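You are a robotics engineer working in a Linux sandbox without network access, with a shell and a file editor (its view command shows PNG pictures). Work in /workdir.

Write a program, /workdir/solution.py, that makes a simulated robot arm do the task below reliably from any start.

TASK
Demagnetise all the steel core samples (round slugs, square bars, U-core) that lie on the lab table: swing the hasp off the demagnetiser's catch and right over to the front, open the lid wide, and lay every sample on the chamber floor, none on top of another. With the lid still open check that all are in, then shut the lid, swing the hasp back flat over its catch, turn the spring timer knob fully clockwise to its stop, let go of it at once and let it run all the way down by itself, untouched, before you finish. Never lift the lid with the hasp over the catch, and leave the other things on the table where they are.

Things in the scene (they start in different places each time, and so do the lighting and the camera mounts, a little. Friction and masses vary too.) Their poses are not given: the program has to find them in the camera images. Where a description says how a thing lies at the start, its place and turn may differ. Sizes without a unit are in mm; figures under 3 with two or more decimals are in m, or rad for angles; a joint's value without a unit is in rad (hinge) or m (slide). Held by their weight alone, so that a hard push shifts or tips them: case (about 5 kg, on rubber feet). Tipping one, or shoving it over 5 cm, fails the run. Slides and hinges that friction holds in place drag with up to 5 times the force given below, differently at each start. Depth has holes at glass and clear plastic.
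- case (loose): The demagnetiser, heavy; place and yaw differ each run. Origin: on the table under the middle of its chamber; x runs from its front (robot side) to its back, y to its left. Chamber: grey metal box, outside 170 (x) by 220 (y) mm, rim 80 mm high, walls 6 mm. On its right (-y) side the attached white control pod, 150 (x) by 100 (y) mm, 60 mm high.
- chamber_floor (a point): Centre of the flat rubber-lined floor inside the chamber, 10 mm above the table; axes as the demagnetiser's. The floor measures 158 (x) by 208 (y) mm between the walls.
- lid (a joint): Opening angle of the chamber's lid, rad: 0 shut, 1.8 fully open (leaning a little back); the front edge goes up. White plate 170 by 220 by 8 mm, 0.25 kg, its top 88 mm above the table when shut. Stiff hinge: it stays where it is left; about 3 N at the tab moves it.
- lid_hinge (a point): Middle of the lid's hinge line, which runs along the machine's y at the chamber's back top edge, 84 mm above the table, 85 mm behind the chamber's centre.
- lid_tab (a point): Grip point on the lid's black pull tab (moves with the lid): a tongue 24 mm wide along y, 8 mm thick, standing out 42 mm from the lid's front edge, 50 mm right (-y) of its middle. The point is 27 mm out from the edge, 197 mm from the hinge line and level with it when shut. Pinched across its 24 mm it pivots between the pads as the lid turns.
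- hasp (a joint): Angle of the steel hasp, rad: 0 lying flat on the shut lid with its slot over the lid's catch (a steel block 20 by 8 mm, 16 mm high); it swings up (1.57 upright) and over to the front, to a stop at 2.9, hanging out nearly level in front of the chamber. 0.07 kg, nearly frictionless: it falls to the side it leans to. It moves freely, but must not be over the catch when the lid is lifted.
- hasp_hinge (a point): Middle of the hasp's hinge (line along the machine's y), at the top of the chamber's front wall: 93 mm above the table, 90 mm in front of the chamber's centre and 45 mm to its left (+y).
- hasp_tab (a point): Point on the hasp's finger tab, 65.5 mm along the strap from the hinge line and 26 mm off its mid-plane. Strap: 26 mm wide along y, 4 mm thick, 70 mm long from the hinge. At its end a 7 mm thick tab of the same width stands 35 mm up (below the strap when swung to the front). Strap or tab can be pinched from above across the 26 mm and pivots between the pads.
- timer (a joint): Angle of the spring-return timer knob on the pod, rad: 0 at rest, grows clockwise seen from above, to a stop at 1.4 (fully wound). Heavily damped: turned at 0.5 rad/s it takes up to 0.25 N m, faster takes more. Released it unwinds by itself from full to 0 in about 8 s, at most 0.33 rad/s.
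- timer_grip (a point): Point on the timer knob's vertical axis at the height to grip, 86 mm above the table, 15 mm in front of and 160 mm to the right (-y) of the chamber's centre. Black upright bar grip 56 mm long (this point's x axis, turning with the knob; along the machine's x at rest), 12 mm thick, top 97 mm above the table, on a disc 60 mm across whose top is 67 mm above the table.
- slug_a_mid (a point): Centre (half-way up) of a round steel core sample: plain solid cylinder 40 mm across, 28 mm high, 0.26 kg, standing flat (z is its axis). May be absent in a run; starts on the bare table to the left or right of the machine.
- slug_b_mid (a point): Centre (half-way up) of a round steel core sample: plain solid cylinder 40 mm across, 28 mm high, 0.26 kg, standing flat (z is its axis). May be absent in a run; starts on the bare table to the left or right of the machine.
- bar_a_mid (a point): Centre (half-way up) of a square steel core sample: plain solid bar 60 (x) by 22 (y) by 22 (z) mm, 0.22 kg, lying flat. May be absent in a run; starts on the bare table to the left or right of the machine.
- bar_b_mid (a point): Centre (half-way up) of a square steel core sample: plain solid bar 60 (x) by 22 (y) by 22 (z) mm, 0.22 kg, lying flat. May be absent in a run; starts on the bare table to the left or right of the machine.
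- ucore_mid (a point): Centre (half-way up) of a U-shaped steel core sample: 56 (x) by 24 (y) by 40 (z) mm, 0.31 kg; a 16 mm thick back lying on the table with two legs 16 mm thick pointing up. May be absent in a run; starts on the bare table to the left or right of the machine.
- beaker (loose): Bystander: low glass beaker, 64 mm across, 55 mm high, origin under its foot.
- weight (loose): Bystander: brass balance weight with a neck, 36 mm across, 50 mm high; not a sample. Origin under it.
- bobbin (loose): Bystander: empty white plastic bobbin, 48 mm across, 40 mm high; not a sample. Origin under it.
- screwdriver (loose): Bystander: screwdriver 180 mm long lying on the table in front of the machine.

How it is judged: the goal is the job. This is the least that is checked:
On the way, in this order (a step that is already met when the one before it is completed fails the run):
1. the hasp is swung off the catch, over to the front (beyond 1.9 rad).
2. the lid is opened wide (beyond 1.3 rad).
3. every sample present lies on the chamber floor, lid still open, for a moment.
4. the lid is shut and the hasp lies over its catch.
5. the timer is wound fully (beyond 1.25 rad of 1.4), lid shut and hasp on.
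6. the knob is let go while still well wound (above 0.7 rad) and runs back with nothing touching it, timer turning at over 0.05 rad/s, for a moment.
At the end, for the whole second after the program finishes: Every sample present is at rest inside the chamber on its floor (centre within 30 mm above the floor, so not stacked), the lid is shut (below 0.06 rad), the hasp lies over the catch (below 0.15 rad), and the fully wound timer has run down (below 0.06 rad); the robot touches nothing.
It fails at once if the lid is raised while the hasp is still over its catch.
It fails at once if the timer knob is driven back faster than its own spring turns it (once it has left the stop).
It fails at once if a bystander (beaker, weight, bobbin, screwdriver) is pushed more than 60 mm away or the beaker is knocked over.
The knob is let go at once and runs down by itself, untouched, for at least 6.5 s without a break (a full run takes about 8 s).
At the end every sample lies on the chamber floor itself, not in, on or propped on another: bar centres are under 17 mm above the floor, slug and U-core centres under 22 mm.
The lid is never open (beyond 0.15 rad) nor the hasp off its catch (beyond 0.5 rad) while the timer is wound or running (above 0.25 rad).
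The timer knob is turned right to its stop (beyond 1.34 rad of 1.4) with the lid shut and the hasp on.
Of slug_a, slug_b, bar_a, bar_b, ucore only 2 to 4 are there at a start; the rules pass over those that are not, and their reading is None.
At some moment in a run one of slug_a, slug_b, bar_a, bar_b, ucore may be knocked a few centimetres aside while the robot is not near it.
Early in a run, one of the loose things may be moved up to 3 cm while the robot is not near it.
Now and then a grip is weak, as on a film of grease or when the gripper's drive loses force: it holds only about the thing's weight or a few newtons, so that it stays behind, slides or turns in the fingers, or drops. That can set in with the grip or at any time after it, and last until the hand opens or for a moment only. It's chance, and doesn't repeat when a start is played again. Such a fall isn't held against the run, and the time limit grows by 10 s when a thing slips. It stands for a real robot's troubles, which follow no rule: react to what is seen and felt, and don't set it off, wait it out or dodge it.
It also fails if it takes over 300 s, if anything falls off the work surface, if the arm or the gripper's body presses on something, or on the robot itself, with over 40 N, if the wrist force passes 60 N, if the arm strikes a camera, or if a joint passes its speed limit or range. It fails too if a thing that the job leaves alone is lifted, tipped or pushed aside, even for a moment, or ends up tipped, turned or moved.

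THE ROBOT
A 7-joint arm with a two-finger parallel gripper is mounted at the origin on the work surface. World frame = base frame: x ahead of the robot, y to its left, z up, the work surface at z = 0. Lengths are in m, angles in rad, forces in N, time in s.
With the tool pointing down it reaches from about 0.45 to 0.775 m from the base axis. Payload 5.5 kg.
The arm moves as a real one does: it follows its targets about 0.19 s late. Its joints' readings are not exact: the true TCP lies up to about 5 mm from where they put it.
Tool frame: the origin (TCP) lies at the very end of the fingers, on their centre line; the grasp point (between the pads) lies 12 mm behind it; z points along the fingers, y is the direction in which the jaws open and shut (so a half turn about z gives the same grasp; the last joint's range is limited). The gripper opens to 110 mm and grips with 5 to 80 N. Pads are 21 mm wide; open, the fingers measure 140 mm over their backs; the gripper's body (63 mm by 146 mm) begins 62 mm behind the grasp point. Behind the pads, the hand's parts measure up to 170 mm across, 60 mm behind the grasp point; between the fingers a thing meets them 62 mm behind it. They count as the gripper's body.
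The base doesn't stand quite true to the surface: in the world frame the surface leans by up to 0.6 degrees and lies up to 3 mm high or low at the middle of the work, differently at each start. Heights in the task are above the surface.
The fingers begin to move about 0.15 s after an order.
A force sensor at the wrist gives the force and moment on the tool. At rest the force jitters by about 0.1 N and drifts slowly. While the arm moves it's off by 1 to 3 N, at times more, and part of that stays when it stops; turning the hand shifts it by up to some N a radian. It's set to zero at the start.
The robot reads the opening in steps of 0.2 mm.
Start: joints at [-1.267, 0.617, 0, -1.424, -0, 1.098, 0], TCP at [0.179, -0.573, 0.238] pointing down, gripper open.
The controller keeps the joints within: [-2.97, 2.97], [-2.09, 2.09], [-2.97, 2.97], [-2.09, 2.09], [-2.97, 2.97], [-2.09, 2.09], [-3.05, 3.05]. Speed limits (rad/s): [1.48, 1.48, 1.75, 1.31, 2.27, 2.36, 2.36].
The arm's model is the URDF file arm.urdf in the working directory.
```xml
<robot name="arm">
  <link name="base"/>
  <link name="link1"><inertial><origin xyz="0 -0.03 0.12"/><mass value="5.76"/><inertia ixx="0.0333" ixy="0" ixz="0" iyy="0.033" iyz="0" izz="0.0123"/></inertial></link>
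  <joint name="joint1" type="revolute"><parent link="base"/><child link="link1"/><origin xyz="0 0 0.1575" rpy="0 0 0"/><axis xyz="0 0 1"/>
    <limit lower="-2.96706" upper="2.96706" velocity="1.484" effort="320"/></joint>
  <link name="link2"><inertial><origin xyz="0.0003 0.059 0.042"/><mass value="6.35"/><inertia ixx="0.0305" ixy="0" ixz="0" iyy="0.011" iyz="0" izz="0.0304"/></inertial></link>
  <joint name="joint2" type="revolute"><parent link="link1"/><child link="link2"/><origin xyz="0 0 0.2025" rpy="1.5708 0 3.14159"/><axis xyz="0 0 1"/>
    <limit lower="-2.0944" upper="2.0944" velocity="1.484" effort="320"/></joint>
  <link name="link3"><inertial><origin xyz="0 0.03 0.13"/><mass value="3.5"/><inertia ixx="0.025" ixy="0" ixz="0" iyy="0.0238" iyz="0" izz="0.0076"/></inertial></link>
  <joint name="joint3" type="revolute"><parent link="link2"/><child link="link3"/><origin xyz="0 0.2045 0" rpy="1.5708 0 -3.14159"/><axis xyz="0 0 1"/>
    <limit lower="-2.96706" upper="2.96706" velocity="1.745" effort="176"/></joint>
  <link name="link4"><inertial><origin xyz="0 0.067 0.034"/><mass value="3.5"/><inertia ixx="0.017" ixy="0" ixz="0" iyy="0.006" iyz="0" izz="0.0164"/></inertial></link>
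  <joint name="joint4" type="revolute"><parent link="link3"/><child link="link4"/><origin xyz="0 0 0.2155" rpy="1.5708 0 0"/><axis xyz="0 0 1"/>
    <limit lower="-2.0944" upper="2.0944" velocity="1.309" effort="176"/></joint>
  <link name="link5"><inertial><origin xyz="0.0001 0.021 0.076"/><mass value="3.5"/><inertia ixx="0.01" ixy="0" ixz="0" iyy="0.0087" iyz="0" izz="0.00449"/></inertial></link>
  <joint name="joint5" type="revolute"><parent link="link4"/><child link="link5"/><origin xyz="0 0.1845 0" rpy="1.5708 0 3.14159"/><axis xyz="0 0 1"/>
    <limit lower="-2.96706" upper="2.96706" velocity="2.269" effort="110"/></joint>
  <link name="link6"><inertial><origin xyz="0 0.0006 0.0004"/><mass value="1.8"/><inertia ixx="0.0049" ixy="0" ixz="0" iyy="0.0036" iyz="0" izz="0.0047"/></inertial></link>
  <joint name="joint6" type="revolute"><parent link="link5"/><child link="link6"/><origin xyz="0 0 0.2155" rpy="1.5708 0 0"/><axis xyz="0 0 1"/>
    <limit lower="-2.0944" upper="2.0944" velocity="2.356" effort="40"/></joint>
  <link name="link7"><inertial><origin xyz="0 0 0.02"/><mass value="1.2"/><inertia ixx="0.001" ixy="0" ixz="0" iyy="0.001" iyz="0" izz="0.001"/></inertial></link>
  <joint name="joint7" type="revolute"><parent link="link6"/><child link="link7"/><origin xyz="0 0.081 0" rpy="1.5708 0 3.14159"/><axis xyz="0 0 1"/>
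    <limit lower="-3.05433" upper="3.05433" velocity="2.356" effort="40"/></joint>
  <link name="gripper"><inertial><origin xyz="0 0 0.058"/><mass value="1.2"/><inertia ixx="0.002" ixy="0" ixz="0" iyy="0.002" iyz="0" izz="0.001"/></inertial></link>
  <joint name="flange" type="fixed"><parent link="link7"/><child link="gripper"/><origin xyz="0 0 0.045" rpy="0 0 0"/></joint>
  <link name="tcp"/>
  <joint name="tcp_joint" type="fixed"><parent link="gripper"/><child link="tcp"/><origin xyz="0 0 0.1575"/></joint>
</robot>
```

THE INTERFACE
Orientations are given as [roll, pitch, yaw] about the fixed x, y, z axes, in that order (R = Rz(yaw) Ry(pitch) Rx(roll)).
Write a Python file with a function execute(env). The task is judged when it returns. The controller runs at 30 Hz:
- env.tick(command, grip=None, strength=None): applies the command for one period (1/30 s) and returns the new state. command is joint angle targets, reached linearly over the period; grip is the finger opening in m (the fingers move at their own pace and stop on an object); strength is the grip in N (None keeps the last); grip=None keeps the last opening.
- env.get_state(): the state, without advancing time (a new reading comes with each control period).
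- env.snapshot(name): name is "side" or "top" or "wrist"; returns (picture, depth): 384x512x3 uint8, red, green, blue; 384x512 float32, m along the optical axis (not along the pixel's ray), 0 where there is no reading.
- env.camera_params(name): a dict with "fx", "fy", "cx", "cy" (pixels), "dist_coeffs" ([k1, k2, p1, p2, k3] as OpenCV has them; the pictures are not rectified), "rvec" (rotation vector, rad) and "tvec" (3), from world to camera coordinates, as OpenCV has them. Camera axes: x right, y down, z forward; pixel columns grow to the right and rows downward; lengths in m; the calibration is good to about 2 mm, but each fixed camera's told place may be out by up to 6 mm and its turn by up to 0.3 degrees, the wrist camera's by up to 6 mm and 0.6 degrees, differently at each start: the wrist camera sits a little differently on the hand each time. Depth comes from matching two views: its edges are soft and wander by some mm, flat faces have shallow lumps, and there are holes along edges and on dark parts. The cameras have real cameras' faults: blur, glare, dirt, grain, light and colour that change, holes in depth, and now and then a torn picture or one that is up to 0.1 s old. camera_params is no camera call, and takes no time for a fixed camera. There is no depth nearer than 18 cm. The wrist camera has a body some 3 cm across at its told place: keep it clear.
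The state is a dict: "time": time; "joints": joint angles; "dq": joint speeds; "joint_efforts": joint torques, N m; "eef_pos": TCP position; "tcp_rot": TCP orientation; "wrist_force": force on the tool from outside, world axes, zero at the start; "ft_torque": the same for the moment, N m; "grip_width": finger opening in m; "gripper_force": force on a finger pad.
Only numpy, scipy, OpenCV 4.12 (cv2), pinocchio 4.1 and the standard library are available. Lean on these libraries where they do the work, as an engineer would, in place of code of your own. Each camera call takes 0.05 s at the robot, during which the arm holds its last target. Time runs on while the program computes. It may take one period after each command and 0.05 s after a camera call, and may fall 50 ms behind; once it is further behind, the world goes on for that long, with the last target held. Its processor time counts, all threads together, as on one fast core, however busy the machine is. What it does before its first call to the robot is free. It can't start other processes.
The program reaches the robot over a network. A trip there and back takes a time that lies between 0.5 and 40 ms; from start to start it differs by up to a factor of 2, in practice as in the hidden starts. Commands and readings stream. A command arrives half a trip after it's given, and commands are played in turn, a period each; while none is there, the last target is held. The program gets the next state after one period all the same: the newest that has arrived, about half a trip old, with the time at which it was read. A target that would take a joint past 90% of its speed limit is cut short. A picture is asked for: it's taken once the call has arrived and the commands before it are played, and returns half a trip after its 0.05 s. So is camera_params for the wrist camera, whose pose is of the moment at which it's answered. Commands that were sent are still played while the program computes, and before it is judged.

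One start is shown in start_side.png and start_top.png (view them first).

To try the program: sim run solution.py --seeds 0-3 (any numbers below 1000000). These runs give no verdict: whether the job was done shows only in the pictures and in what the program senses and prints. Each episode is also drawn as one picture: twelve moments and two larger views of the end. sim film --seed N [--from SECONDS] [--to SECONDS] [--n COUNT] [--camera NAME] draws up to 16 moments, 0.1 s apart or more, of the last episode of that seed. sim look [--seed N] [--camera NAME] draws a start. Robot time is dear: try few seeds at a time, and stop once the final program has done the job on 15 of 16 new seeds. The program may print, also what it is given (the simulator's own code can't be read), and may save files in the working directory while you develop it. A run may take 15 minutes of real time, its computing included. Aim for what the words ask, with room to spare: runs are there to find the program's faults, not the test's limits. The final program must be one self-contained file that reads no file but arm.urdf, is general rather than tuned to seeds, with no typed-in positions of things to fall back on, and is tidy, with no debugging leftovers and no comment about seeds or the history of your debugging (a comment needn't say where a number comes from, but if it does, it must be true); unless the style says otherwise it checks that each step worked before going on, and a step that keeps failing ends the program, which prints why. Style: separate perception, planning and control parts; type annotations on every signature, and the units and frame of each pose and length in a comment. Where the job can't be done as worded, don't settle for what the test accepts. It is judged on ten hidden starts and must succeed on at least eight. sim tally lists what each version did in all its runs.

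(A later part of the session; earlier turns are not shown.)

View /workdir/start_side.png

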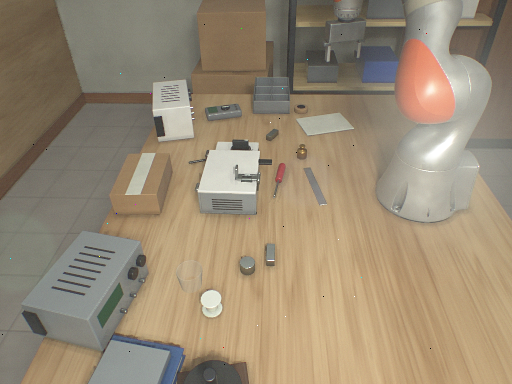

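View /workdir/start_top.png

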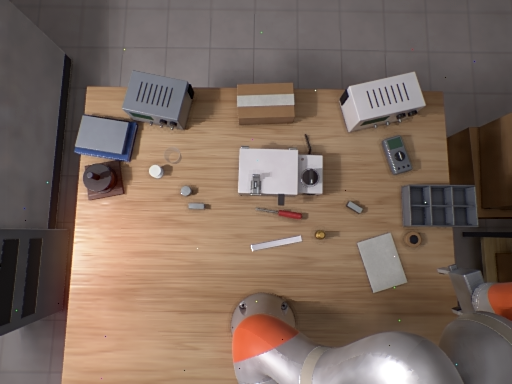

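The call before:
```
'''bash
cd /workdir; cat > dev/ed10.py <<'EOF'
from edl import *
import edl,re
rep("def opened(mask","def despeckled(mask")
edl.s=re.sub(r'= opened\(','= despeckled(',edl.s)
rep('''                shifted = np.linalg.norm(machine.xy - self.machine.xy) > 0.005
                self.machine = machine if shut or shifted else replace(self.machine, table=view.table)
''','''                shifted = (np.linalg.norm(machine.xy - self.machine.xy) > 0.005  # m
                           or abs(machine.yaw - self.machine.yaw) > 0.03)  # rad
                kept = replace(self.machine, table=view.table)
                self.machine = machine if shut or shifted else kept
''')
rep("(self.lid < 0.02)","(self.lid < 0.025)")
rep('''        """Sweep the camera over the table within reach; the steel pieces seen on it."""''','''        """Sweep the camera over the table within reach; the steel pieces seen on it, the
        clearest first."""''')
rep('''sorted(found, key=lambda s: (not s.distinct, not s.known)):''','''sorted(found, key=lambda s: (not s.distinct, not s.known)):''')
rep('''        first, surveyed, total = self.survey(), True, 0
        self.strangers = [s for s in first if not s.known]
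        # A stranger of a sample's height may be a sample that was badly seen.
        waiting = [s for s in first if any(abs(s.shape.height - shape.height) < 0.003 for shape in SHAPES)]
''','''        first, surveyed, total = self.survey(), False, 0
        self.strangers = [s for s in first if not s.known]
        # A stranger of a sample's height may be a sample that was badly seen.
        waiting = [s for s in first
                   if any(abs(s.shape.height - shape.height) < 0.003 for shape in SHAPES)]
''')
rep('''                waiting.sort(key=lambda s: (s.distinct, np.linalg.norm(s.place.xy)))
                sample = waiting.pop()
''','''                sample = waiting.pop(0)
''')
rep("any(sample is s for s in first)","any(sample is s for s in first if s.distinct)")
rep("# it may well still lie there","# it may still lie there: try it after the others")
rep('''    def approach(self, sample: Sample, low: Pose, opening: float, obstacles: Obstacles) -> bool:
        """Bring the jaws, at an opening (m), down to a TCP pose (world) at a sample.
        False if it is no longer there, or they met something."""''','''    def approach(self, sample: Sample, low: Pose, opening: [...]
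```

```bash
cd /workdir; sed -n '1,/^class Job:/p' solution.py | tail -c +29001
```

```text
833: 101
"""Load the steel core samples into the demagnetiser, shut it and run its timer.

Units: m, rad, s, N, N m throughout.  Frames:
  world    the robot's base frame, as its joint readings have it.
  level    world x, y of a point's foot on the table, and its height above the table.
  machine  on the table under the chamber's middle; x to the back, y to the left, z up.
  tool     at the fingertips (TCP); z along the fingers, y along the jaws' travel.
Poses are pinocchio SE3 objects in the world frame unless a comment says otherwise.
"""
from __future__ import annotations

from dataclasses import dataclass, replace
from itertools import combinations, product
from typing import Any, Callable, Iterable, Optional, Sequence

import cv2
import numpy as np
import pinocchio as pin
from scipy import ndimage
from scipy.optimize import least_squares
from scipy.spatial.transform import Rotation

Array = np.ndarray
Pose = pin.SE3
Path = Callable[[float], Pose]  # progress from 0 to 1 -> TCP pose, world

# ======================================================================================
# What the task says about the things (m, machine frame; half sizes are along x, y)
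# ======================================================================================
CHAMBER_HALF = np.array([0.085, 0.110])
FLOOR_HALF = np.array([0.079, 0.104])
POD_HALF = np.array([0.075, 0.050])
POD_CENTRE = np.array([0.0, -0.160])
FLOOR_Z, POD_Z, RIM_Z, LID_Z = 0.010, 0.060, 0.080, 0.088
KNOB_GRIP = np.array([-0.015, -0.160, 0.086])
KNOB_TOP_Z, KNOB_RADIUS, KNOB_THICKNESS = 0.097, 0.030, 0.012
KNOB_STOP = 1.4  # rad, clockwise from above
KNOB_RUN_TIME, KNOB_RUN_RATE = 8.0, 0.33  # s for a full run; rad/s at most
BEAKER_RADIUS, BEAKER_HEIGHT, BOBBIN_HEIGHT = 0.032, 0.055, 0.040

# The hand (m, tool frame)
PAD_DEPTH = 0.012  # the grasp point lies this far behind the TCP
FINGER_HALF_WIDTH, FINGER_THICKNESS = 0.0105, 0.015
FULL_OPENING = 0.110
WRIST_LENGTH = 0.2715  # from the grasp point to the wrist's centre
PERIOD = 1 / 30  # s


@dataclass(frozen=True)
class Flap:
    """A part hinged about the machine's y axis, and how to swing it by its tab."""

    name: str
    hinge: tuple[float, float, float]  # m, machine: hinge line abreast of the tab
    side: float  # +1 if the shut part points to the machine's back, -1 if to its front
    along: float  # m: grip point's distance from the hinge along the part ...
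    off: float  # m: ... and off its mid-plane
    width: float  # m: the tab, across the jaws
    strength: float  # N: grip
    wide: float  # rad: how far to open it, just short of its stop
    rate: float  # rad/s: mean swinging speed

    def tab(self, angle: float) -> Array:
        """Grip point (m, machine) at an opening angle (rad)."""
        c, s = np.cos(angle), np.sin(angle)
        return np.array(self.hinge) + [self.side * (self.along * c - self.off * s), 0.0,
                                       self.along * s + self.off * c]


LID = Flap("lid", (0.085, -0.050, 0.084), -1.0, 0.197, 0.0, 0.024, 70.0, 1.77, 0.40)
HASP = Flap("hasp", (-0.090, 0.045, 0.093), 1.0, 0.0655, 0.026, 0.026, 14.0, 2.84, 0.85)


@dataclass(frozen=True)
class Shape:
    """One way for a sample to rest (m): its outline from above and its height."""

    name: str
    length: float
    width: float
    height: float
    round: bool = False
    lying: bool = True  # False: it stands on end, which does not count as laid down


SLUG = Shape("slug", 0.040, 0.040, 0.028, round=True)
BAR = Shape("bar", 0.060, 0.022, 0.022)
UCORE = Shape("U-core", 0.056, 0.024, 0.040)
TIPPED_SLUG = Shape("slug on its side", 0.037, 0.029, 0.040)  # what shows of it from above
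SHAPES = (SLUG, BAR, UCORE, TIPPED_SLUG,
          Shape("U-core on its side", 0.056, 0.040, 0.024),
          Shape("bar on end", 0.022, 0.022, 0.060, lying=False),
          Shape("U-core on end", 0.040, 0.024, 0.056, lying=False))


class JobError(Exception):
    """A step failed for good; the message says why."""


class NoRoom(JobError):
    """What lies in the chamber leaves no spot for the next sample."""


def rot2(angle: float) -> Array:
    """Plane rotation matrix of an angle (rad)."""
    c, s = np.cos(angle), np.sin(angle)
    return np.array([[c, -s], [s, c]])


def wrap(angle: float | Array) -> float | Array:
    """The angle (rad) brought into [-pi, pi)."""
    return (angle + np.pi) % (2 * np.pi) - np.pi


def box_distance(xy: Array, half: Array) -> Array:
    """Signed distance (m) of points (m, box frame) from the outline of a centred box."""
    d = np.abs(xy) - half
    return np.linalg.norm(np.maximum(d, 0), axis=-1) + np.minimum(d.max(axis=-1), 0)


def box_points(low: Sequence[float], high: Sequence[float], step: float) -> Array:
    """A grid of points (m) that fills a box, its faces included."""
    axes = [np.linspace(a, b, int(np.ceil((b - a) / step)) + 1) for a, b in zip(low, high)]
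    return np.stack(np.meshgrid(*axes), axis=-1).reshape(-1, len(axes))


def disc_points(radius: float, step: float) -> Array:
    """Points (m) that fill a centred disc, its rim included."""
    xy = box_points([-radius] * 2, [radius] * 2, step)
    return xy * (radius / np.maximum(np.linalg.norm(xy, axis=1), radius))[:, None]


@dataclass(frozen=True)
class Table:
    """The table's plane as one picture has it: z = a x + b y + c (m, world)."""

    a: float
    b: float
    c: float

    @property
    def normal(self) -> Array:
        """Upward unit normal, world."""
        n = np.array([-self.a, -self.b, 1.0])
        return n / np.linalg.norm(n)

    def level(self, points: Array) -> Array:
        """Points (m) from the world frame into the level frame."""
        n = self.normal
        height = points @ n - self.c * n[2]
        return np.concatenate([points[..., :2] - height[..., None] * n[:2],
                               height[..., None]], axis=-1)

    def frame(self, xy: Array, yaw: float) -> Pose:
        """World pose of a frame standing on the table at xy (m, level), turned by yaw."""
        tilt = pin.exp3(np.cross([0.0, 0.0, 1.0], self.normal))
        return Pose(tilt @ pin.utils.rotate("z", float(yaw)),
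                    np.array([xy[0], xy[1], self.a * xy[0] + self.b * xy[1] + self.c]))


@dataclass(frozen=True)
class Placement:
    """Where a thing stands on the table."""

    xy: Array  # m, level
    yaw: float  # rad, world
    table: Table

    @property
    def pose(self) -> Pose:
        """The thing's own frame in the world."""
        return self.table.frame(self.xy, self.yaw)

    def local(self, points: Array) -> Array:
        """Points (m; x, y and optionally z) from the level frame into the thing's."""
        return np.concatenate([(points[..., :2] - self.xy) @ rot2(self.yaw),
                               points[..., 2:]], axis=-1)

    def level(self, points: Array) -> Array:
        """Points (m; x, y and optionally z) from the thing's frame into the level one."""
        return np.concatenate([points[..., :2] @ rot2(self.yaw).T + self.xy,
                               points[..., 2:]], axis=-1)

    def hand(self, point: Sequence[float], yaw: float = 0.0, tilt: float = 0.0) -> Pose:
        """World pose of the downward TCP at a point (m, the thing's frame).

        At yaw 0 the jaws travel along the thing's y and the camera is on its +x side;
        tilt (rad) swings the fingertips towards the camera's side.
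        """
        turn = pin.utils.rotate("z", float(yaw)) @ pin.utils.rotate("y", np.pi - tilt)
        return self.pose * Pose(turn, np.array(point, dtype=float))


# ======================================================================================
# Perception
# ======================================================================================
@dataclass(frozen=True)
class View:
    """One picture with its depth turned into points."""

    colour: Array  # rows x columns x 3, RGB
    points: Array  # rows x columns x 3; m, level; NaN where there is no depth
    upward: Array  # mask of the pixels on faces that look more or less up
    rays: Array  # rows x columns x 3: the pixels' directions, world
    camera: Pose  # world
    table: Table


@dataclass(frozen=True)
class Sample:
    """A steel piece that was seen."""

    shape: Shape
    place: Placement  # its middle; x along its length
    base: float  # m above the table: what it rests on
    known: bool = True  # False: only a grey face was seen, in no resting pose

    @property
    def laid(self) -> bool:
        """Whether it lies properly on what is under it."""
        return self.known and self.shape.lying

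    @property
    def distinct(self) -> bool:
        """Whether it is known by a flat top; edges seen aslant can mimic a round one."""
        return self.known and self.shape is not TIPPED_SLUG

    def distance(self, other: Sample) -> float:
        """Distance (m) between the two middles, seen from above."""
        return float(np.linalg.norm(self.place.xy - other.place.xy))

    def apart(self, points: Array) -> Array:
        """Those of the points (m, level) that are not on this piece."""
        half = np.array([self.shape.length, self.shape.width]) / 2
        xy = self.place.local(points[:, :2])
        gap = np.linalg.norm(xy, axis=1) - half[0] if self.shape.round else box_distance(xy, half)
        return points[gap > 0.006]


class Camera:
    """Takes pictures and turns them into views."""

    def __init__(self, env: Any, name: str) -> None:
        self.env, self.name = env, name
        told = env.camera_params(name)
        matrix = np.array([[told["fx"], 0, told["cx"]], [0, told["fy"], told["cy"]], [0, 0, 1]])
        pixels = np.stack(np.meshgrid(np.arange(512.0), np.arange(384.0)), axis=-1)
        plane = cv2.undistortPoints(pixels.reshape(-1, 1, 2), matrix,
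                                    np.asarray(told["dist_coeffs"], dtype=float))
        self.rays = np.dstack([plane.reshape(384, 512, 2), np.ones((384, 512))])  # camera
        self.told_pose = Pose(pin.exp3(np.asarray(told["rvec"], dtype=float)),
                              np.asarray(told["tvec"], dtype=float)).inverse()  # world

    def capture(self) -> tuple[Array, Array]:
        """A picture, and the median depth (m; 0 for none) of three, whose holes differ."""
        shots = [self.env.snapshot(self.name) for _ in range(3)]
        ranked = np.sort([depth for _, depth in shots], axis=0).astype(np.float32)  # holes first
        depth = np.where(ranked[1] > 0, ranked[1], ranked[2])
        return shots[-1][0], cv2.medianBlur(depth, 3)

    def look(self, pose: Pose) -> View:
        """Take a view with the camera standing still at a pose (world)."""
        for _ in range(4):
            colour, depth = self.capture()
            rays = self.rays @ pose.rotation.T
            world = rays * np.where(depth > 0, depth, np.nan)[..., None] + pose.translation
            table = fit_table(world[::4, ::4].reshape(-1, 3))
            if table is not None:
                points = table.level(world)
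                return View(colour, points, upward_faces(points), rays, pose, table)
        raise JobError(f"the {self.name} camera does not see the table")


def despeckled(mask: Array, size: int) -> Array:
    """A pixel mask without its specks and lines thinner than size."""
    return cv2.morphologyEx(mask.astype(np.uint8), cv2.MORPH_OPEN, np.ones((size, size))) > 0


def grown(mask: Array, size: int) -> Array:
    """A pixel mask dilated with a square of a size."""
    return cv2.dilate(mask.astype(np.uint8), np.ones((size, size))) > 0


def fit_table(points: Array) -> Optional[Table]:
    """The dominant plane near z = 0 among points (m, world), if there is one."""
    points = points[np.abs(points[:, 2]) < 0.025]
    if len(points) < 300:
        return None
    design = np.column_stack([points[:, :2], np.ones(len(points))])
    plane = np.array([0.0, 0.0, np.median(points[:, 2])])
    for band in (0.010, 0.006, 0.004, 0.003, 0.002, 0.002):  # m
        near = np.abs(design @ plane - points[:, 2]) < band
        plane = np.linalg.lstsq(design[near], points[near, 2], rcond=None)[0]
    return Table(*plane)


def upward_faces(points: Array) -> Array:
    """Mask of the pixels whose surface (points: m, level) slopes less than 50 degrees."""
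    valid = np.isfinite(points[..., 2])
    nearest = ndimage.distance_transform_cdt(~valid, return_distances=False, return_indices=True)
    smooth = cv2.GaussianBlur(points[tuple(nearest)].astype(np.float32), (0, 0), 1.1)
    normal = np.cross(cv2.Sobel(smooth, -1, 1, 0), cv2.Sobel(smooth, -1, 0, 1))
    return valid & (np.abs(normal[..., 2]) > 0.64 * np.linalg.norm(normal, axis=-1))


def find_machine(view: View) -> Placement:
    """Rough place of the shut machine: the best match of its lid and pod, seen from above."""
    cell, low, shape = 0.005, np.array([0.2, -0.7]), (160, 280)  # m, m level, cells
    points = view.points[np.isfinite(view.points[..., 2])]
    index = np.rint((points[:, :2] - low) / cell).astype(int)
    inside = np.all((index >= 0) & (index < shape), axis=1)
    layers = []
    for height in (LID_Z, POD_Z, 0.0):
        layer = np.zeros(shape, np.float32)
        layer[tuple(index[inside & (np.abs(points[:, 2] - height) < 0.008)].T)] = 1
        layers.append(layer)
    offsets = np.moveaxis(np.mgrid[-50:51, -50:51], 0, -1) * cell
    best = (-np.inf, None)
    for yaw in np.radians(np.arange(-60, 61, 3)):
        lid = box_distance(offsets @ rot2(yaw), CHAMBER_HALF)
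        pod = box_distance(offsets @ rot2(yaw) - POD_CENTRE, POD_HALF)
        kernels = (2.0 * (lid < 0) - (lid < 0.03), 2.0 * (pod < 0) - (pod < 0.03),
                   -1.0 * (np.minimum(lid, pod) < 0))
        score = sum(cv2.filter2D(layer, -1, kernel.astype(np.float32),
                                 borderType=cv2.BORDER_CONSTANT)
                    for layer, kernel in zip(layers, kernels))
        peak = np.unravel_index(np.argmax(score), shape)
        if score[peak] > best[0]:
            best = (score[peak], Placement(low + np.array(peak) * cell, yaw, view.table))
    if best[0] < 0.3 * 4 * CHAMBER_HALF.prod() / cell**2:
        raise JobError("the demagnetiser is not to be seen")
    return best[1]


def step_edges(view: View, height: float) -> Array:
    """Points (m, level x, y) where a face at a height (m) ends above something lower."""
    z = view.points[..., 2]
    face = despeckled(np.abs(z - height) < 0.004, 5)
    rim = face & grown(~face, 3)
    # The kernel is wide because stereo shadows lie beside the edges along the rows.
    lower = cv2.dilate((z < height - 0.015).astype(np.uint8), np.ones((9, 35)))
    return view.points[rim & (lower > 0)][:, :2]


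def fit_machine(view: View, guess: Placement, lid_shut: bool) -> Optional[Placement]:
    """The machine's place refined on the outlines of pod and lid (or rim); None if they
    are not near the guess."""
    if lid_shut:
        chamber, half = step_edges(view, LID_Z), CHAMBER_HALF
    else:
        chamber = view.points[np.abs(view.points[..., 2] - RIM_Z + 0.002) < 0.004][::4, :2]
        chamber = chamber[guess.local(chamber)[:, 0] < FLOOR_HALF[0] - 0.01]
        half = (CHAMBER_HALF + FLOOR_HALF) / 2
    pod = step_edges(view, POD_Z)
    chamber = chamber[box_distance(guess.local(chamber), half) < 0.05]
    pod = pod[box_distance(guess.local(pod) - POD_CENTRE, POD_HALF) < 0.05]

    def misfit(p: Array) -> Array:
        """Distances (m) from the outlines; p = x, y, yaw, and how far depth swells edges."""
        place = Placement(p[:2], p[2], view.table)
        return np.concatenate([box_distance(place.local(chamber), half) - p[3] * lid_shut,
                               box_distance(place.local(pod) - POD_CENTRE, POD_HALF) - p[3],
                               [5 * p[3]]])

    p = np.array([*guess.xy, guess.yaw, 0.0])
    for scale in (0.015, 0.004, 0.0015):  # m
        p = least_squares(misfit, p, loss="cauchy", f_scale=scale, x_scale=[1, 1, 10, 1]).x
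    close = np.abs(misfit(p)) < 0.004
    if close.sum() < 250 or close.mean() < 0.5:
        return None
    return Placement(p[:2], float(p[2]), view.table)


def solve_mount(mount: Pose, hands: list[Pose], machines: list[Pose]) -> tuple[Pose, float]:
    """Correct the wrist camera's mount (tool frame) so that all views agree.

    hands are TCP poses, machines the machine's pose as seen from each with the given
    mount (world).  Also returns the largest disagreement that is left (m).
    """
    seen = [(hand * mount).inverse() * machine for hand, machine in zip(hands, machines)]

    def corrected(p: Array) -> Pose:
        """The mount shifted along and turned about the tool's x and y."""
        return Pose(pin.exp3(np.array([p[2], p[3], 0.0])) @ mount.rotation,
                    mount.translation + [p[0], p[1], 0.0])

    def spread(p: Array) -> Array:
        """Per view: the machine's origin (m) and up vector (on a 1 m arm) less their means."""
        poses = [hand * corrected(p) * s for hand, s in zip(hands, seen)]
        rows = np.array([[*pose.translation, *pose.rotation[:2, 2]] for pose in poses])
        return (rows - rows.mean(axis=0)).ravel()

    fit = least_squares(spread, np.zeros(4))
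    return corrected(fit.x), float(np.abs(fit.fun.reshape(-1, 5)[:, :3]).max())


def flap_angle(view: View, machine: Placement, flap: Flap) -> Optional[float]:
    """Opening angle (rad) of the lid or the hasp; None if too little of it is seen."""
    def from_hinge(points: Array) -> tuple[Array, Array]:
        """Distance (m) and angle (rad) about the hinge of points (m, machine)."""
        along, up = flap.side * (points[..., 0] - flap.hinge[0]), points[..., 2] - flap.hinge[2]
        return np.hypot(along, up), np.arctan2(up, along)

    points = machine.local(view.points[np.isfinite(view.points[..., 2])])
    radius, angle = from_hinge(points)
    y, z = points[:, 1], points[:, 2]
    if flap is LID:  # its right part, clear of the hasp
        half_thickness = 0.004
        on_it = (y > -0.10) & (y < 0.01) & (z > RIM_Z + 0.004) & (radius > 0.09) & (radius < 0.18)
        on_it &= angle < 2.0
    else:  # the strap between its slot and its tab
        half_thickness = 0.002
        on_it = (np.abs(y - flap.hinge[1]) < 0.011) & (z > LID_Z + 0.004)
        on_it &= (radius > 0.049) & (radius < 0.059)
    if on_it.sum() < 20:
        return None
    face = float(np.median(angle[on_it]))
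    eye = from_hinge(machine.pose.actInv(view.camera.translation))[1]
    return face - np.sign(eye - face) * half_thickness / float(np.median(radius[on_it]))


def knob_angle(view: View, machine: Placement) -> Optional[float]:
    """The timer's angle (rad, clockwise) from its bar grip; None if that is not seen."""
    points = machine.local(view.points[np.abs(view.points[..., 2] - KNOB_TOP_Z) < 0.006])
    xy = points[:, :2] - KNOB_GRIP[:2]
    xy = xy[np.linalg.norm(xy, axis=1) < KNOB_RADIUS + 0.005]
    if len(xy) < 100:
        return None
    spreads, axes = np.linalg.eigh(np.cov(xy.T))
    if spreads[1] < 4 * spreads[0]:
        return None
    return float((0.8 - np.arctan2(axes[1, 1], axes[0, 1])) % np.pi - 0.8)


def outline(xy: Array) -> tuple[Array, float, float, float]:
    """Middle (m), long axis' direction (rad), length and width (m) of the box round points."""
    middle, (a, b), degrees = cv2.minAreaRect((xy * 1000).astype(np.float32))
    yaw = np.radians(degrees) + (0.0 if a >= b else np.pi / 2)
    return np.array(middle) / 1000, float(yaw), max(a, b) / 1000, min(a, b) / 1000


def hidden_by_hand(view: View) -> Array:
    """Mask of the pixels that the open hand blinds, at the bottom of a wrist view."""
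    blind = despeckled(np.isnan(view.points[..., 2]), 15)
    blind[:np.flatnonzero(blind.mean(axis=1) < 0.3).max(initial=3) - 3] = False
    return blind


def ground_height(points: Array, machine: Placement) -> Array:
    """Height (m) of the table, the chamber's floor or the pod under points (m, level);
    NaN for points on the other parts of the open machine."""
    local = machine.local(points)
    xy, z = local[..., :2], local[..., 2]
    chamber, pod = box_distance(xy, CHAMBER_HALF), box_distance(xy - POD_CENTRE, POD_HALF)
    knob = box_distance(xy - KNOB_GRIP[:2], np.array([KNOB_RADIUS, KNOB_THICKNESS / 2]))
    flaps = (z > 0.065) & (np.abs(xy[..., 1]) < CHAMBER_HALF[1] + 0.01) & (chamber < 0.09)
    return np.select([box_distance(xy, FLOOR_HALF) < -0.003, (chamber < 0.004) | (knob < 0.005),
                      pod < 0.004, flaps], [FLOOR_Z, np.nan, POD_Z, np.nan], 0.0)


def grey_faces(view: View, ground: Array) -> list[Array]:
    """Points (m, level) of each grey upward face that stands above the ground (m, per pixel)
    and is seen whole."""
    z = view.points[..., 2].astype(np.float32)
    tops = despeckled(view.upward & (z > ground + 0.011), 3)
    labels, count = ndimage.label(tops)
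    unseen = hidden_by_hand(view)
    unseen[0] = unseen[:, [0, -1]] = True
    cut = np.unique(labels[grown(unseen, 9)])
    colour = cv2.blur(view.colour, (3, 3)).astype(np.float32) + 3
    warmth = np.log(colour[..., 0] / colour[..., 2])  # about 0 for steel, more for wood and brass
    too_warm = max(0.28, 0.55 * np.median(warmth[np.abs(z) < 0.003]))
    faces = []
    for label, box in enumerate(ndimage.find_objects(labels, count), start=1):
        box = tuple(slice(max(s.start - 4, 0), s.stop + 4) for s in box)
        core = labels[box] == label
        if label in cut or core.sum() < 25 or np.median(warmth[box][core]) > too_warm:
            continue
        # Smoothing ate into the face's rim: take back the pixels beside it at its height.
        beside = cv2.dilate(np.where(core, z[box], np.float32(0)), np.ones((9, 9)))
        faces.append(view.points[box][core | ((beside > 0) & (np.abs(z[box] - beside) < 0.005))])
    return faces


def join_legs(faces: list[Array]) -> list[Array]:
    """Faces (m, level) with the two legs and the valley of an upright U-core made one."""
    def middle(face: Array) -> Array:
        """A face's middle (m, level x, y)."""
        return face[:, :2].mean(axis=0)

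    for first, second in combinations([f for f in faces if outline(f[:, :2])[2] < 0.034], 2):
        level = abs(np.median(first[:, 2]) - np.median(second[:, 2])) < 0.003
        if level and abs(np.linalg.norm(middle(first) - middle(second)) - 0.040) < 0.006:
            both = np.vstack([first, second])
            return [both] + [f for f in faces if np.linalg.norm(middle(f) - middle(both)) > 0.027]
    return faces


def recognise(face: Array, machine: Placement, table: Table) -> Optional[Sample]:
    """The sample whose top a face (m, level) is.  A face of a sample's size that matches no
    resting pose comes back as not known; anything else as None."""
    if len(face) < 25:
        return None
    middle, yaw, length, width = outline(face[:, :2])
    base = float(ground_height(np.array([*middle, 0.0]), machine))
    low, top = np.percentile(face[:, 2], [25, 75])
    height, flat = float(top) - base, top - low < 0.0028
    if base == 0 and flat and abs(height - BOBBIN_HEIGHT) < 0.003 and width > 0.031:
        return None  # the bobbin: no sample has so wide a flat top at its height
    misfits = [max(abs(length - s.length) / 0.008, abs(width - s.width) / 0.007,
                   abs(height - s.height) / 0.003, 2.0 * (flat == (s is TIPPED_SLUG)))
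               for s in SHAPES]
    place = Placement(middle, yaw, table)
    if min(misfits) < 1:
        return Sample(SHAPES[int(np.argmin(misfits))], place, base)
    if 0.020 < length < 0.070 and 0.014 < width < 0.046 and 0.018 < height < 0.085:
        return Sample(Shape("piece lying askew", length, width, height), place, base, known=False)
    return None


def split_pair(face: Array, machine: Placement, table: Table) -> list[Sample]:
    """The two touching samples that a face (m, level) falls into when cut by height or in
    half along some line; none if no cut gives two samples."""
    if not 0.055 < outline(face[:, :2])[2] < 0.13:
        return []
    cuts = [face[:, 2] - np.percentile(face[:, 2], [10, 90]).mean()]
    for angle in np.radians(np.arange(0, 180, 10)):
        across = face[:, :2] @ rot2(angle)[:, 0]
        cuts.append(across - np.median(across))

    def whole(half: Array) -> Optional[Sample]:
        """The sample that a half (m, level) is; a square one has to fill its box."""
        sample = recognise(half, machine, table)
        if sample is None or not sample.known:
            return None
        hull = cv2.convexHull((half[:, :2] * 1000).astype(np.float32))
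        filled = cv2.contourArea(hull) / 1e6 / np.prod(outline(half[:, :2])[2:])
        return sample if sample.shape.round or filled > 0.88 else None

    for cut in cuts:
        pair = [whole(face[side * cut > 0.0015]) for side in (1, -1)]
        if all(pair) and pair[0].distance(pair[1]) > 0.02:
            return pair
    return []


def find_samples(view: View, machine: Placement) -> list[Sample]:
    """The steel pieces on the table, on the pod and in the open chamber."""
    samples = []
    for face in join_legs(grey_faces(view, ground_height(view.points, machine))):
        sample = recognise(face, machine, view.table)
        pair = [] if sample and sample.known else split_pair(face, machine, view.table)
        samples += pair or ([sample] if sample else [])
    return samples


def has_gone(sample: Sample, view: View) -> bool:
    """Whether a view shows bare ground where a sample was seen."""
    points = sample.place.local(view.points[view.upward])
    half = np.array([sample.shape.length, sample.shape.width]) / 2
    within = np.linalg.norm(points[:, :2] / (half - 0.004), axis=1) < 1
    bare = within & (points[:, 2] < sample.base + 0.005)
    return bool(bare.sum() > max(30, 0.15 * within.sum()))


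def standing_things(view: View, machine: Placement) -> Array:
    """Top points (m, level) of all that stands on the table, the pod or the chamber's floor."""
    z = np.nan_to_num(view.points[..., 2]).astype(np.float32)
    crest = z > cv2.dilate(z, np.ones((5, 5))) - 0.006  # not the soft slopes under edges
    points = view.points[(view.upward | (crest & grown(view.upward, 9))) & (z > 0.007)]
    return points[points[:, 2] > ground_height(points, machine) + 0.007]


def glass(view: View, machine: Placement) -> Array:
    """Top points (m, level) of the beaker, which shows as a round hole in the depth."""
    holes = despeckled(np.isnan(view.points[..., 2]) & ~hidden_by_hand(view), 3)
    eye, tops = view.table.level(view.camera.translation), [np.zeros((0, 3))]
    for contour in cv2.findContours(holes.astype(np.uint8), cv2.RETR_EXTERNAL,
                                    cv2.CHAIN_APPROX_NONE)[0]:
        if cv2.contourArea(contour) < 0.75 * cv2.contourArea(cv2.convexHull(contour)):
            continue
        rays = view.rays[contour[:, 0, 1], contour[:, 0, 0]]
        middle, _, length, width = outline(
            eye[:2] + rays[:, :2] / rays[:, 2:] * (BEAKER_HEIGHT / 2 - eye[2]))
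        on_table = ground_height(np.array([*middle, 0.0]), machine) == 0
        if on_table and abs(width - 2 * BEAKER_RADIUS) < 0.012 and length < 0.11:
            disc = middle + disc_points(BEAKER_RADIUS + 0.003, 0.002)
            tops.append(np.column_stack([disc, np.full(len(disc), BEAKER_HEIGHT)]))
    return np.vstack(tops)


# ======================================================================================
# Planning
# ======================================================================================
class Kinematics:
    """The arm's model.  Joint 3 stays at zero, which keeps the elbow up."""

    LIMITS = np.array([2.97, 2.09, 2.97, 2.09, 2.97, 2.09, 3.05]) - 0.03  # rad
    FREE = [0, 1, 3, 4, 5, 6]

    def __init__(self) -> None:
        self.model = pin.buildModelFromUrdf("arm.urdf")
        self.data = self.model.createData()
        self.tcp = self.model.getFrameId("tcp")

    def forward(self, q: Array) -> Pose:
        """TCP pose (world) at joint angles (rad)."""
        pin.framesForwardKinematics(self.model, self.data, q)
        return self.data.oMf[self.tcp].copy()

    def inverse(self, goal: Pose, q: Array) -> Array:
        """Joint angles (rad) near q that put the TCP at a pose (world)."""
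        q = q.copy()
        for _ in range(50):
            error = pin.log6(self.forward(q).actInv(goal)).vector
            if np.linalg.norm(error) < 1e-5:
                if np.all(np.abs(q) < self.LIMITS):
                    return q
                break
            jacobian = pin.computeFrameJacobian(self.model, self.data, q, self.tcp)[:, self.FREE]
            step = np.linalg.lstsq(jacobian, error, rcond=1e-3)[0]
            q[self.FREE] += step * min(1.0, 0.3 / np.abs(step).max())
        raise JobError(f"the arm cannot reach {goal.translation.round(3)}")


DOWN = pin.utils.rotate("y", np.pi)
MAX_TWIST = 2.98  # rad: hand's yaw off the arm's bearing that the last
```

```text
joint allows


def to_polar(pose: Pose) -> Array:
    """A TCP pose (world) as radius (m), bearing, z (m), yaw less bearing, pitch, roll."""
    x, y, z = pose.translation
    yaw, pitch, roll = Rotation.from_matrix(pose.rotation @ DOWN.T).as_euler("ZYX")
    bearing = np.arctan2(y, x)
    return np.array([np.hypot(x, y), bearing, z, wrap(yaw - bearing), pitch, roll])


def from_polar(p: Sequence[float]) -> Pose:
    """The inverse of to_polar."""
    return Pose(pin.rpy.rpyToMatrix(p[5], p[4], p[3] + p[1]) @ DOWN,
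                np.array([p[0] * np.cos(p[1]), p[0] * np.sin(p[1]), p[2]]))


def between(start: Pose, goal: Pose) -> Path:
    """The direct path between TCP poses (world); it curves round the robot's base."""
    a, b = to_polar(start), to_polar(goal)
    return lambda s: from_polar(a + s * (b - a))


def raised(pose: Pose, rise: float) -> Pose:
    """A pose (world) moved up by rise (m)."""
    return Pose(pose.rotation, pose.translation + [0.0, 0.0, rise])


def backed(pose: Pose, distance: float) -> Pose:
    """A TCP pose (world) drawn back along the fingers by a distance (m)."""
    return pose * Pose(np.eye(3), np.array([0.0, 0.0, -distance]))


def within_reach(pose: Pose) -> Pose:
    """A downward TCP pose (world) shifted radially into the arm's comfortable range."""
    p = to_polar(pose)
    p[0] = np.clip(p[0], 0.44, np.sqrt(0.795**2 - (p[2] - 0.077)**2))
    return from_polar(p)


def leaned(pose: Pose) -> Pose:
    """A low, downward TCP pose (world), tilted as far as needed to keep the wrist in reach."""
    radius, bearing = to_polar(pose)[:2]
    tilt = (np.clip(radius, 0.44, 0.785) - radius) / WRIST_LENGTH
    return Pose(pin.exp3(tilt * np.array([-np.sin(bearing), np.cos(bearing), 0.0])) @ pose.rotation,
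                pose.translation)


def pinch_pose(machine: Placement, flap: Flap, angle: float) -> Pose:
    """TCP pose (world) that has a flap's tab between the pads at an opening angle (rad).

    The hand leans only as far as it must to keep the wrist within reach.
    """
    radii = np.array([np.linalg.norm(machine.level(flap.tab(a))[:2]) for a in (0.0, flap.wide)])
    tilts = np.arcsin((radii - radii.clip(0.45, 0.73)) / WRIST_LENGTH)
    tilt = np.interp(angle, [0.0, flap.wide], tilts)
    return backed(machine.hand(flap.tab(angle), tilt=tilt), -PAD_DEPTH)


def machine_points(lid: float) -> Array:
    """Points (m, machine) on top of the machine, its lid at an angle and its hasp open."""
    step = 0.0014
    walls = box_points([*-CHAMBER_HALF, RIM_Z], [*CHAMBER_HALF, RIM_Z], step)
    plate = np.vstack([box_points([-0.005, -0.11, -0.005], [0.170, 0.11, -0.005], step),
                       box_points([0.170, -0.062, -0.005], [0.212, -0.038, -0.005], step),
                       box_points([0.170, -0.11, -0.005], [0.170, 0.11, 0.005], step)])
    plate[:, ::2] = plate[:, ::2] @ rot2(lid).T * [LID.side, 1] + LID.hinge[::2]
    return np.vstack([
        walls[box_distance(walls[:, :2], FLOOR_HALF) >= 0], plate,
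        box_points([0.079, -0.11, 0.091], [0.091, 0.11, 0.091], step),  # lid's knuckles
        box_points([*POD_CENTRE - POD_HALF, POD_Z], [*POD_CENTRE + POD_HALF, POD_Z], step),
        box_points([-0.045, -0.190, 0.067], [0.015, -0.130, 0.067], step),  # knob's disc
        box_points([-0.043, -0.166, KNOB_TOP_Z], [0.013, -0.154, KNOB_TOP_Z], step),  # and bar
        box_points([-0.096, 0.024, 0.099], [-0.084, 0.066, 0.099], step),  # hasp's hinge
        box_points([-0.168, 0.032, 0.112], [-0.096, 0.058, 0.112], step)])  # hasp


Part = tuple[Array, float]  # footprint (m, x to the camera's side, y along the jaws) and
#                             its underside's height above the TCP (m)


def hand_parts(opening: float, camera: Array) -> list[Part]:
    """The downward hand at a jaw opening (m), its camera at a place (m, tool)."""
    finger = box_points([-FINGER_HALF_WIDTH, opening / 2],
                        [FINGER_HALF_WIDTH, opening / 2 + FINGER_THICKNESS], 0.005)
    carriers = np.array([0.016, opening / 2 + 0.030])  # the blocks the fingers are fixed to
    return [(np.vstack([finger, -finger]), 0.0),
            (box_points(-carriers, carriers, 0.008), 0.060),
            (box_points([-0.0315, -0.073], [0.0315, 0.073], 0.010), 0.073),  # body
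            (disc_points(0.020, 0.010) + [-camera[0], camera[1]], -camera[2] - 0.020),
            (disc_points(0.053, 0.016), 0.155), (disc_points(0.065, 0.020), 0.210)]  # wrist


class Obstacles:
    """A height map (level frame) of what the hand must keep clear of."""

    CELL = 0.002  # m
    LOW = np.array([0.0, -0.85])  # m, level
    SHAPE = (530, 850)  # cells
    HEADROOM = 0.003  # m: least gap when passing over something

    def __init__(self, points: Array) -> None:
        self.heights = np.zeros(self.SHAPE, np.float32)
        np.maximum.at(self.heights, self._cells(points[:, :2]), points[:, 2].astype(np.float32))
        self._distances: dict[int, Array] = {}

    def _cells(self, xy: Array) -> tuple[Array, Array]:
        """Cell indices of points (m, level)."""
        index = np.rint((xy - self.LOW) / self.CELL).astype(np.int32)
        return index[..., 0].clip(0, self.SHAPE[0] - 1), index[..., 1].clip(0, self.SHAPE[1] - 1)

    def clearance(self, parts: Iterable[Part], xy: Array, z: float, yaw: float) -> Array:
        """Sideways room (m) of parts for each TCP place xy (n x 2; m, level) at height z."""
        room = np.full(len(xy), np.inf)
        for footprint, underside in parts:
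            level = max(int(round((z + underside - self.HEADROOM) * 1000)), 0)  # mm
            if level not in self._distances:
                free = (self.heights <= level / 1000).astype(np.uint8)
                self._distances[level] = cv2.distanceTransform(free, cv2.DIST_L2, 5).clip(max=100)
            alive = room > 0
            cells = self._cells(xy[alive, None] + footprint @ rot2(yaw).T)
            gaps = self._distances[level][cells].min(axis=1) * self.CELL
            room[alive] = np.minimum(room[alive], gaps)
        return room


@dataclass(frozen=True)
class Grasp:
    """How the hand takes hold of a sample."""

    sample: Sample
    offset: Array  # m, the sample's frame: TCP from its middle
    yaw: float  # rad, the sample's frame: the hand once the jaws have squared the sample ...
    skew: float  # rad: ... and how far the hand is turned from that on the way in
    height: float  # m: TCP above the sample's underside
    span: float  # m: the sample across the jaws
    opening: float  # m: the jaws on the way in
    room: float  # m: the hand's clearance

    @property
    def pose(self) -> Pose:
        """TCP pose, world."""
        return leaned(self.sample.place.hand([*self.offset, self.sample.base + self.height],
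                                             self.yaw + self.skew))

    @property
    def set_down_height(self) -> float:
        """TCP above the floor (m) with the sample on it; the least, if its pose was not known."""
        return self.height if self.sample.known else 0.008

    @property
    def load(self) -> Part:
        """The held sample as a part of the hand."""
        shape = self.sample.shape
        half = np.array([shape.length, shape.width]) / 2
        xy = disc_points(half[0], 0.005) if shape.round else box_points(-half, half, 0.005)
        return (xy - self.offset) @ rot2(self.yaw), -self.set_down_height


def can_turn_to(place: Placement, yaw: float) -> bool:
    """Whether the last joint lets the hand take a yaw (rad, the place's frame) there."""
    return abs(wrap(place.yaw + yaw - np.arctan2(place.xy[1], place.xy[0]))) < MAX_TWIST


def plan_grasp(sample: Sample, obstacles: Obstacles, camera: Array, machine: Placement) -> Grasp:
    """The best grasp: enough room first, then square, central, deep and with little turning."""
    shape, place = sample.shape, sample.place
    deep = max(0.006, shape.height - (0.034 if sample.known else 0.022))  # m
    best = (-np.inf, None)
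    for degrees in range(0, 360, 10):
        yaw = np.radians(degrees if shape.round else 90 * round(degrees / 90))
        skew = np.radians(degrees) - yaw
        lengthwise = not shape.round and abs(np.sin(yaw)) > 0.5
        if abs(skew) > np.radians(11 if lengthwise else 21) or not can_turn_to(place, yaw + skew):
            continue
        span, extent = (shape.length, shape.width) if lengthwise else (shape.width, shape.length)
        shifts = np.linspace(-1, 1, 9) * (0.004 if shape.round else 0.28 * extent)  # m
        offsets = np.outer(shifts, rot2(yaw)[:, 0])
        across = span / np.cos(skew) + 2 * FINGER_HALF_WIDTH * np.tan(abs(skew))
        for rise, slack in product((0.0, 0.002, 0.0045), (0.020, 0.014, 0.009)):  # m
            rooms = obstacles.clearance(hand_parts(across + slack, camera), place.level(offsets),
                                        sample.base + deep + rise, place.yaw + yaw + skew)
            scores = (2 * np.minimum(rooms, 0.006) + 0.4 * np.minimum(rooms, 0.016) + 0.3 * slack
                      - 0.15 * rise - 0.25 * np.abs(shifts) - 0.01 * abs(skew) - 0.002 * lengthwise
                      - 0.0004 * abs(wrap(place.yaw + yaw - machine.yaw)))
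            i = int(np.argmax(scores))
            if scores[i] > best[0]:
                best = (scores[i], Grasp(sample, offsets[i], yaw, skew, deep + rise, span,
                                         across + slack, float(rooms[i])))
    return best[1]


def plan_topple(sample: Sample, obstacles: Obstacles, camera: Array) -> Path:
    """Path of shut fingertips that press on the top of a piece standing on end and draw it
    over its bottom edge, towards the side with the most room."""
    shape, place = sample.shape, sample.place
    overlap = 0.009  # m of the top that the fingertips cover
    tipped = np.arctan2(shape.width, shape.height) + 0.22  # rad: well past its balance
    fallen = box_points([-shape.length / 2, shape.width / 2],
                        [shape.length / 2, shape.width / 2 + shape.height], 0.005)
    best = (-np.inf, None)
    for side, turn in product(range(0, 4, 1 if shape.length == shape.width else 2), range(4)):
        falling = replace(place, yaw=place.yaw + side * np.pi / 2)  # it falls along this y
        yaw = turn * np.pi / 2
        tip = FINGER_HALF_WIDTH if turn % 2 else FINGER_THICKNESS  # m: half the tips, along y

        def path(s: float, falling: Placement = falling, yaw: float = yaw, tip: float = tip) -> Pose:
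            """TCP pose (world) as the piece tips."""
            y, z = rot2(-s * tipped) @ [-overlap, shape.height]
            return leaned(falling.hand([0.0, shape.width / 2 + y + tip, sample.base + z], yaw))

        ends = np.array([path(s).translation[:2] for s in (0.0, 1.0)])
        hand = obstacles.clearance(hand_parts(0.0, camera), ends, sample.base + 0.8 * shape.height,
                                   falling.yaw + yaw).min()
        bed = max(length for length in np.linspace(0, 1, 6) if length == 0 or obstacles.clearance(
            [(fallen * [0.8, length], 0.010)], place.xy[None], sample.base, falling.yaw)[0] > 0)
        score = bed + min(hand, 0.01) - 0.001 * abs(wrap(falling.yaw + yaw))
        if can_turn_to(falling, yaw) and hand > 0.003 and score > best[0]:
            best = (score, path)
    if best[1] is None:
        raise JobError(f"there is no room to lay down the {shape.name}")
    return best[1]


RELEASE_SLACK = 0.009  # m: how much wider than the sample the jaws open in the chamber


def plan_drop_off(grasp: Grasp, obstacles: Obstacles, camera: Array, machine: Placement) -> Pose:
    """TCP pose (world) that lays the held sample on a free spot of the chamber's floor.

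    Of the spots with enough room, the one nearest a corner leaves most for the rest.
    """
    spots = box_points(-FLOOR_HALF + 0.025, FLOOR_HALF - 0.025, 0.002)  # m, machine
    xy, z = machine.level(spots), FLOOR_Z + grasp.set_down_height
    bearings = np.arctan2(xy[:, 1], xy[:, 0])
    parts = hand_parts(grasp.span + RELEASE_SLACK, camera) + [grasp.load]
    best = (-np.inf, 0.0, None)
    for degrees in (0, 90, -90, 180, 175, -175, 170, -170, 165, -165, 30, -30, 60, -60):
        yaw = np.radians(degrees)
        rooms = obstacles.clearance(parts, xy, z, machine.yaw + yaw)
        rooms[np.abs(wrap(machine.yaw + yaw - bearings)) > MAX_TWIST] = 0
        scores = (2 * np.minimum(rooms, 0.005) + 0.4 * np.minimum(rooms, 0.008)
                  + np.abs(spots) @ [0.09, 0.05] - 0.0001 * abs(yaw) - 0.001 * abs(np.sin(yaw))
                  - 0.004 * np.sin(2 * yaw) ** 2)
        i = int(np.argmax(scores))
        if scores[i] > best[0]:
            best = (scores[i], rooms[i], machine.hand([*spots[i], z], yaw))
    if best[1] < 0.003:
        raise NoRoom(f"no room is left in the chamber for the {grasp.sample.shape.name}")
    return best[2]


HIGH_Z = 0.36  # m, world: the TCP passes over everything, the open lid included


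def plan_route(start: Pose, goal: Pose, parts: list[Part], obstacles: Obstacles,
               machine: Placement) -> list[Pose]:
    """Waypoints (TCP, world) to the goal: direct, round the open lid's side, or over it."""
    z = max(start.translation[2], goal.translation[2])

    def at(pose: Pose, height: float) -> Pose:
        """The pose at another height (m, world); the arm's reach shrinks high up."""
        pose = raised(pose, height - pose.translation[2])
        return within_reach(pose) if height > 0.2 else pose

    def room(route: list[Pose]) -> float:
        """Least clearance (m) along the level stretches of a route."""
        steps = [to_polar(between(a, b)(s)) for a, b in zip(route, route[1:])
                 for s in np.linspace(0, 1, 25)]
        return min(obstacles.clearance(parts, p[0] * np.array([[np.cos(p[1]), np.sin(p[1])]]),
                                       z - 0.005, p[1] + p[3])[0] for p in steps)

    ends = [at(start, z), at(goal, z)]
    routes = [ends]
    outer = max(ends, key=lambda end: abs(machine.pose.actInv(end.translation)[1]))
    side = np.sign(machine.pose.actInv(outer.translation)[1])
    for x, y, end in product((-0.04, -0.09), (0.05, 0.15, 0.22), ends):
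        via = to_polar(machine.hand([x, side * y, z]))
        via[2:] = to_polar(end)[2:]
        routes.append([ends[0], within_reach(from_polar(via)), ends[1]])
    enough = min(0.02, 0.8 * room([ends[0]] * 2), 0.8 * room([ends[1]] * 2))
    for route in routes:
        if room(route) >= max(enough, 0.005):
            return route + [goal]
    return [at(start, HIGH_Z), at(goal, HIGH_Z), goal]


# ======================================================================================
# Control
# ======================================================================================
class Arm:
    """Moves arm and gripper, a period at a time."""

    JOINT_SHARE = 0.65  # of the joints' speed limits, at the peak of a move
    OVERLOAD = 30.0  # N: a free move is given up at this force
    SWING_LIMIT = 35.0  # N: and the swing of a flap at this one
    YIELD = 0.0003  # m/s per N: how fast the hand gives way to a force
    FORCE_NOISE = 2.5  # N: forces below this are not given way to

    def __init__(self, env: Any, kinematics: Kinematics) -> None:
        self.env, self.kinematics = env, kinematics
        self.state = env.get_state()
        self.q = np.array(self.state["joints"], dtype=float)  # rad: the last target
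        self.opening, self.strength = FULL_OPENING, 20.0  # m, N: the last orders
        self.force_zero, self.torque_zero = np.zeros(3), np.zeros(3)  # N, N m, world
        self.given = np.zeros(3)  # m, world: how far the hand has given way

    @property
    def target(self) -> Pose:
        """The TCP pose last commanded, world."""
        return self.kinematics.forward(self.q)

    @property
    def pose(self) -> Pose:
        """The TCP pose as read, world."""
        return self.kinematics.forward(np.array(self.state["joints"], dtype=float))

    @property
    def force(self) -> Array:
        """Outside force on the tool since the last tare (N, world)."""
        return np.asarray(self.state["wrist_force"]) - self.force_zero

    @property
    def torque(self) -> Array:
        """Outside moment on the tool since the last tare (N m, world)."""
        return np.asarray(self.state["ft_torque"]) - self.torque_zero

    @property
    def width(self) -> float:
        """The jaws' opening as read (m)."""
        return float(self.state["grip_width"])

    @property
    def time(self) -> float:
        """Time of the last reading (s)."""
        return float(self.state["time"])

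    def tare(self) -> None:
        """Take the present force and moment as zero."""
        self.force_zero = np.array(self.state["wrist_force"], dtype=float)
        self.torque_zero = np.array(self.state["ft_torque"], dtype=float)

    def tick(self, pose: Optional[Pose] = None) -> None:
        """Command a TCP pose (world), or the last one, for a period."""
        if pose is not None:
            self.q = self.kinematics.inverse(pose, self.q)
        self.state = self.env.tick(self.q, self.opening, self.strength)

    def wait(self, seconds: float) -> None:
        """Hold still."""
        for _ in range(round(seconds / PERIOD)):
            self.tick()

    def settle(self) -> None:
        """Wait until the arm has caught up with its target and stands still."""
        self.wait(0.2)
        for _ in range(30):
            if np.abs(self.state["dq"]).max() < 0.006:
                break
            self.tick()

    def give_way(self, free: Optional[Array] = None) -> None:
        """Give way for a period to the force, but not along the direction free (world)."""
        force = self.force
        if free is not None:
            force = force - free * (force @ free)
        size = np.linalg.norm(force)
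        if size > self.FORCE_NOISE:
            self.given = self.given + force * (1 - self.FORCE_NOISE / size) * self.YIELD * PERIOD

    def yielded(self, pose: Pose) -> Pose:
        """A pose (world) shifted by as much as the hand has given way."""
        return Pose(pose.rotation, pose.translation + self.given)

    def progress(self, path: Path, seconds: float) -> Array:
        """Smooth progress along a path, per period; slower than asked if the joints need it."""
        count, joints = 12, [self.q]
        for s in np.linspace(0, 1, count + 1)[1:]:
            joints.append(self.kinematics.inverse(path(s), joints[-1]))
        rates = np.abs(np.diff(joints, axis=0)) * count / self.kinematics.model.velocityLimit
        seconds = max(seconds, np.pi / 2 * rates.max() / self.JOINT_SHARE)
        return (1 - np.cos(np.linspace(0, np.pi, int(seconds / PERIOD) + 2)[1:])) / 2

    def move(self, goal: Pose, speed: float = 0.30,
             until: Optional[Callable[[], bool]] = None) -> bool:
        """Move the TCP to a pose (world) at a mean speed (m/s).  False if until() cut it short."""
        start = self.target
        distance = np.linalg.norm(goal.translation - start.translation)
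        if distance < 0.001 and np.allclose(goal.rotation, start.rotation, atol=0.003):
            return True
        path = between(start, goal)
        before = self.force
        for s in self.progress(path, 0.3 + distance / speed):
            self.tick(path(s))
            if np.linalg.norm(self.force - before) > self.OVERLOAD:
                self.halt()
                raise JobError("the hand ran into something")
            if until is not None and until():
                return False
        return True

    def halt(self) -> None:
        """Take the target back to just short of where the lagging arm really is."""
        lead = self.target.translation - self.pose.translation
        short = self.pose.translation - 0.001 * lead / max(np.linalg.norm(lead), 0.0005)
        path = between(self.target, Pose(self.pose.rotation, short))
        for s in self.progress(path, 0.0):
            self.tick(path(s))

    def feel_down(self, depth: float, speed: float, force: float) -> Optional[Pose]:
        """Lower the TCP by up to depth (m) at speed (m/s) until something holds it up with a
        force (N).  Returns the TCP pose (world) at that moment, None if nothing did."""
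        start = self.target
        for drop in np.arange(0, depth + 0.25 * speed, speed * PERIOD):
            self.tick(raised(start, -min(drop, depth)))
            if self.force[2] > force:
                touched = self.pose
                self.halt()
                return touched
        return None

    def press_along(self, path: Path, seconds: float, force: float) -> None:
        """Follow a path from the present height while bearing down with a force (N)."""
        rise = self.target.translation[2] - path(0.0).translation[2]  # m
        for s in np.concatenate([np.zeros(25), self.progress(path, seconds)]):
            rise += (self.force[2] - force) * 0.6 * self.YIELD * PERIOD
            self.tick(raised(path(s), rise))
            if np.linalg.norm(self.force) > self.OVERLOAD:
                self.halt()
                return

    def set_jaws(self, opening: float, strength: Optional[float] = None) -> None:
        """Order a jaw opening (m) and strength (N) without waiting for it."""
        self.opening = opening
        self.strength = self.strength if strength is None else strength

    def await_jaws(self, yielding: bool = False) -> None:
        """Wait until the fingers have stopped, giving way meanwhile if asked to."""
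        start, widths = Pose(self.target.rotation, self.target.translation - self.given), []
        for _ in range(90):
            if yielding:
                self.give_way()
            self.tick(self.yielded(start))
            widths.append(self.width)
            arrived = abs(self.width - self.opening) < 0.001
            if arrived or (len(widths) > 10 and np.ptp(widths[-5:]) < 0.0003):
                return

    def pinch(self, strength: float) -> None:
        """Close on a fixed part gently, centre on it, then grip with a strength (N)."""
        self.tare()
        self.given = np.zeros(3)
        self.set_jaws(0.0, 7.0)
        self.await_jaws(yielding=True)
        self.set_jaws(0.0, strength)
        self.await_jaws(yielding=True)


# ======================================================================================
# The job
# ======================================================================================
class Job:
```

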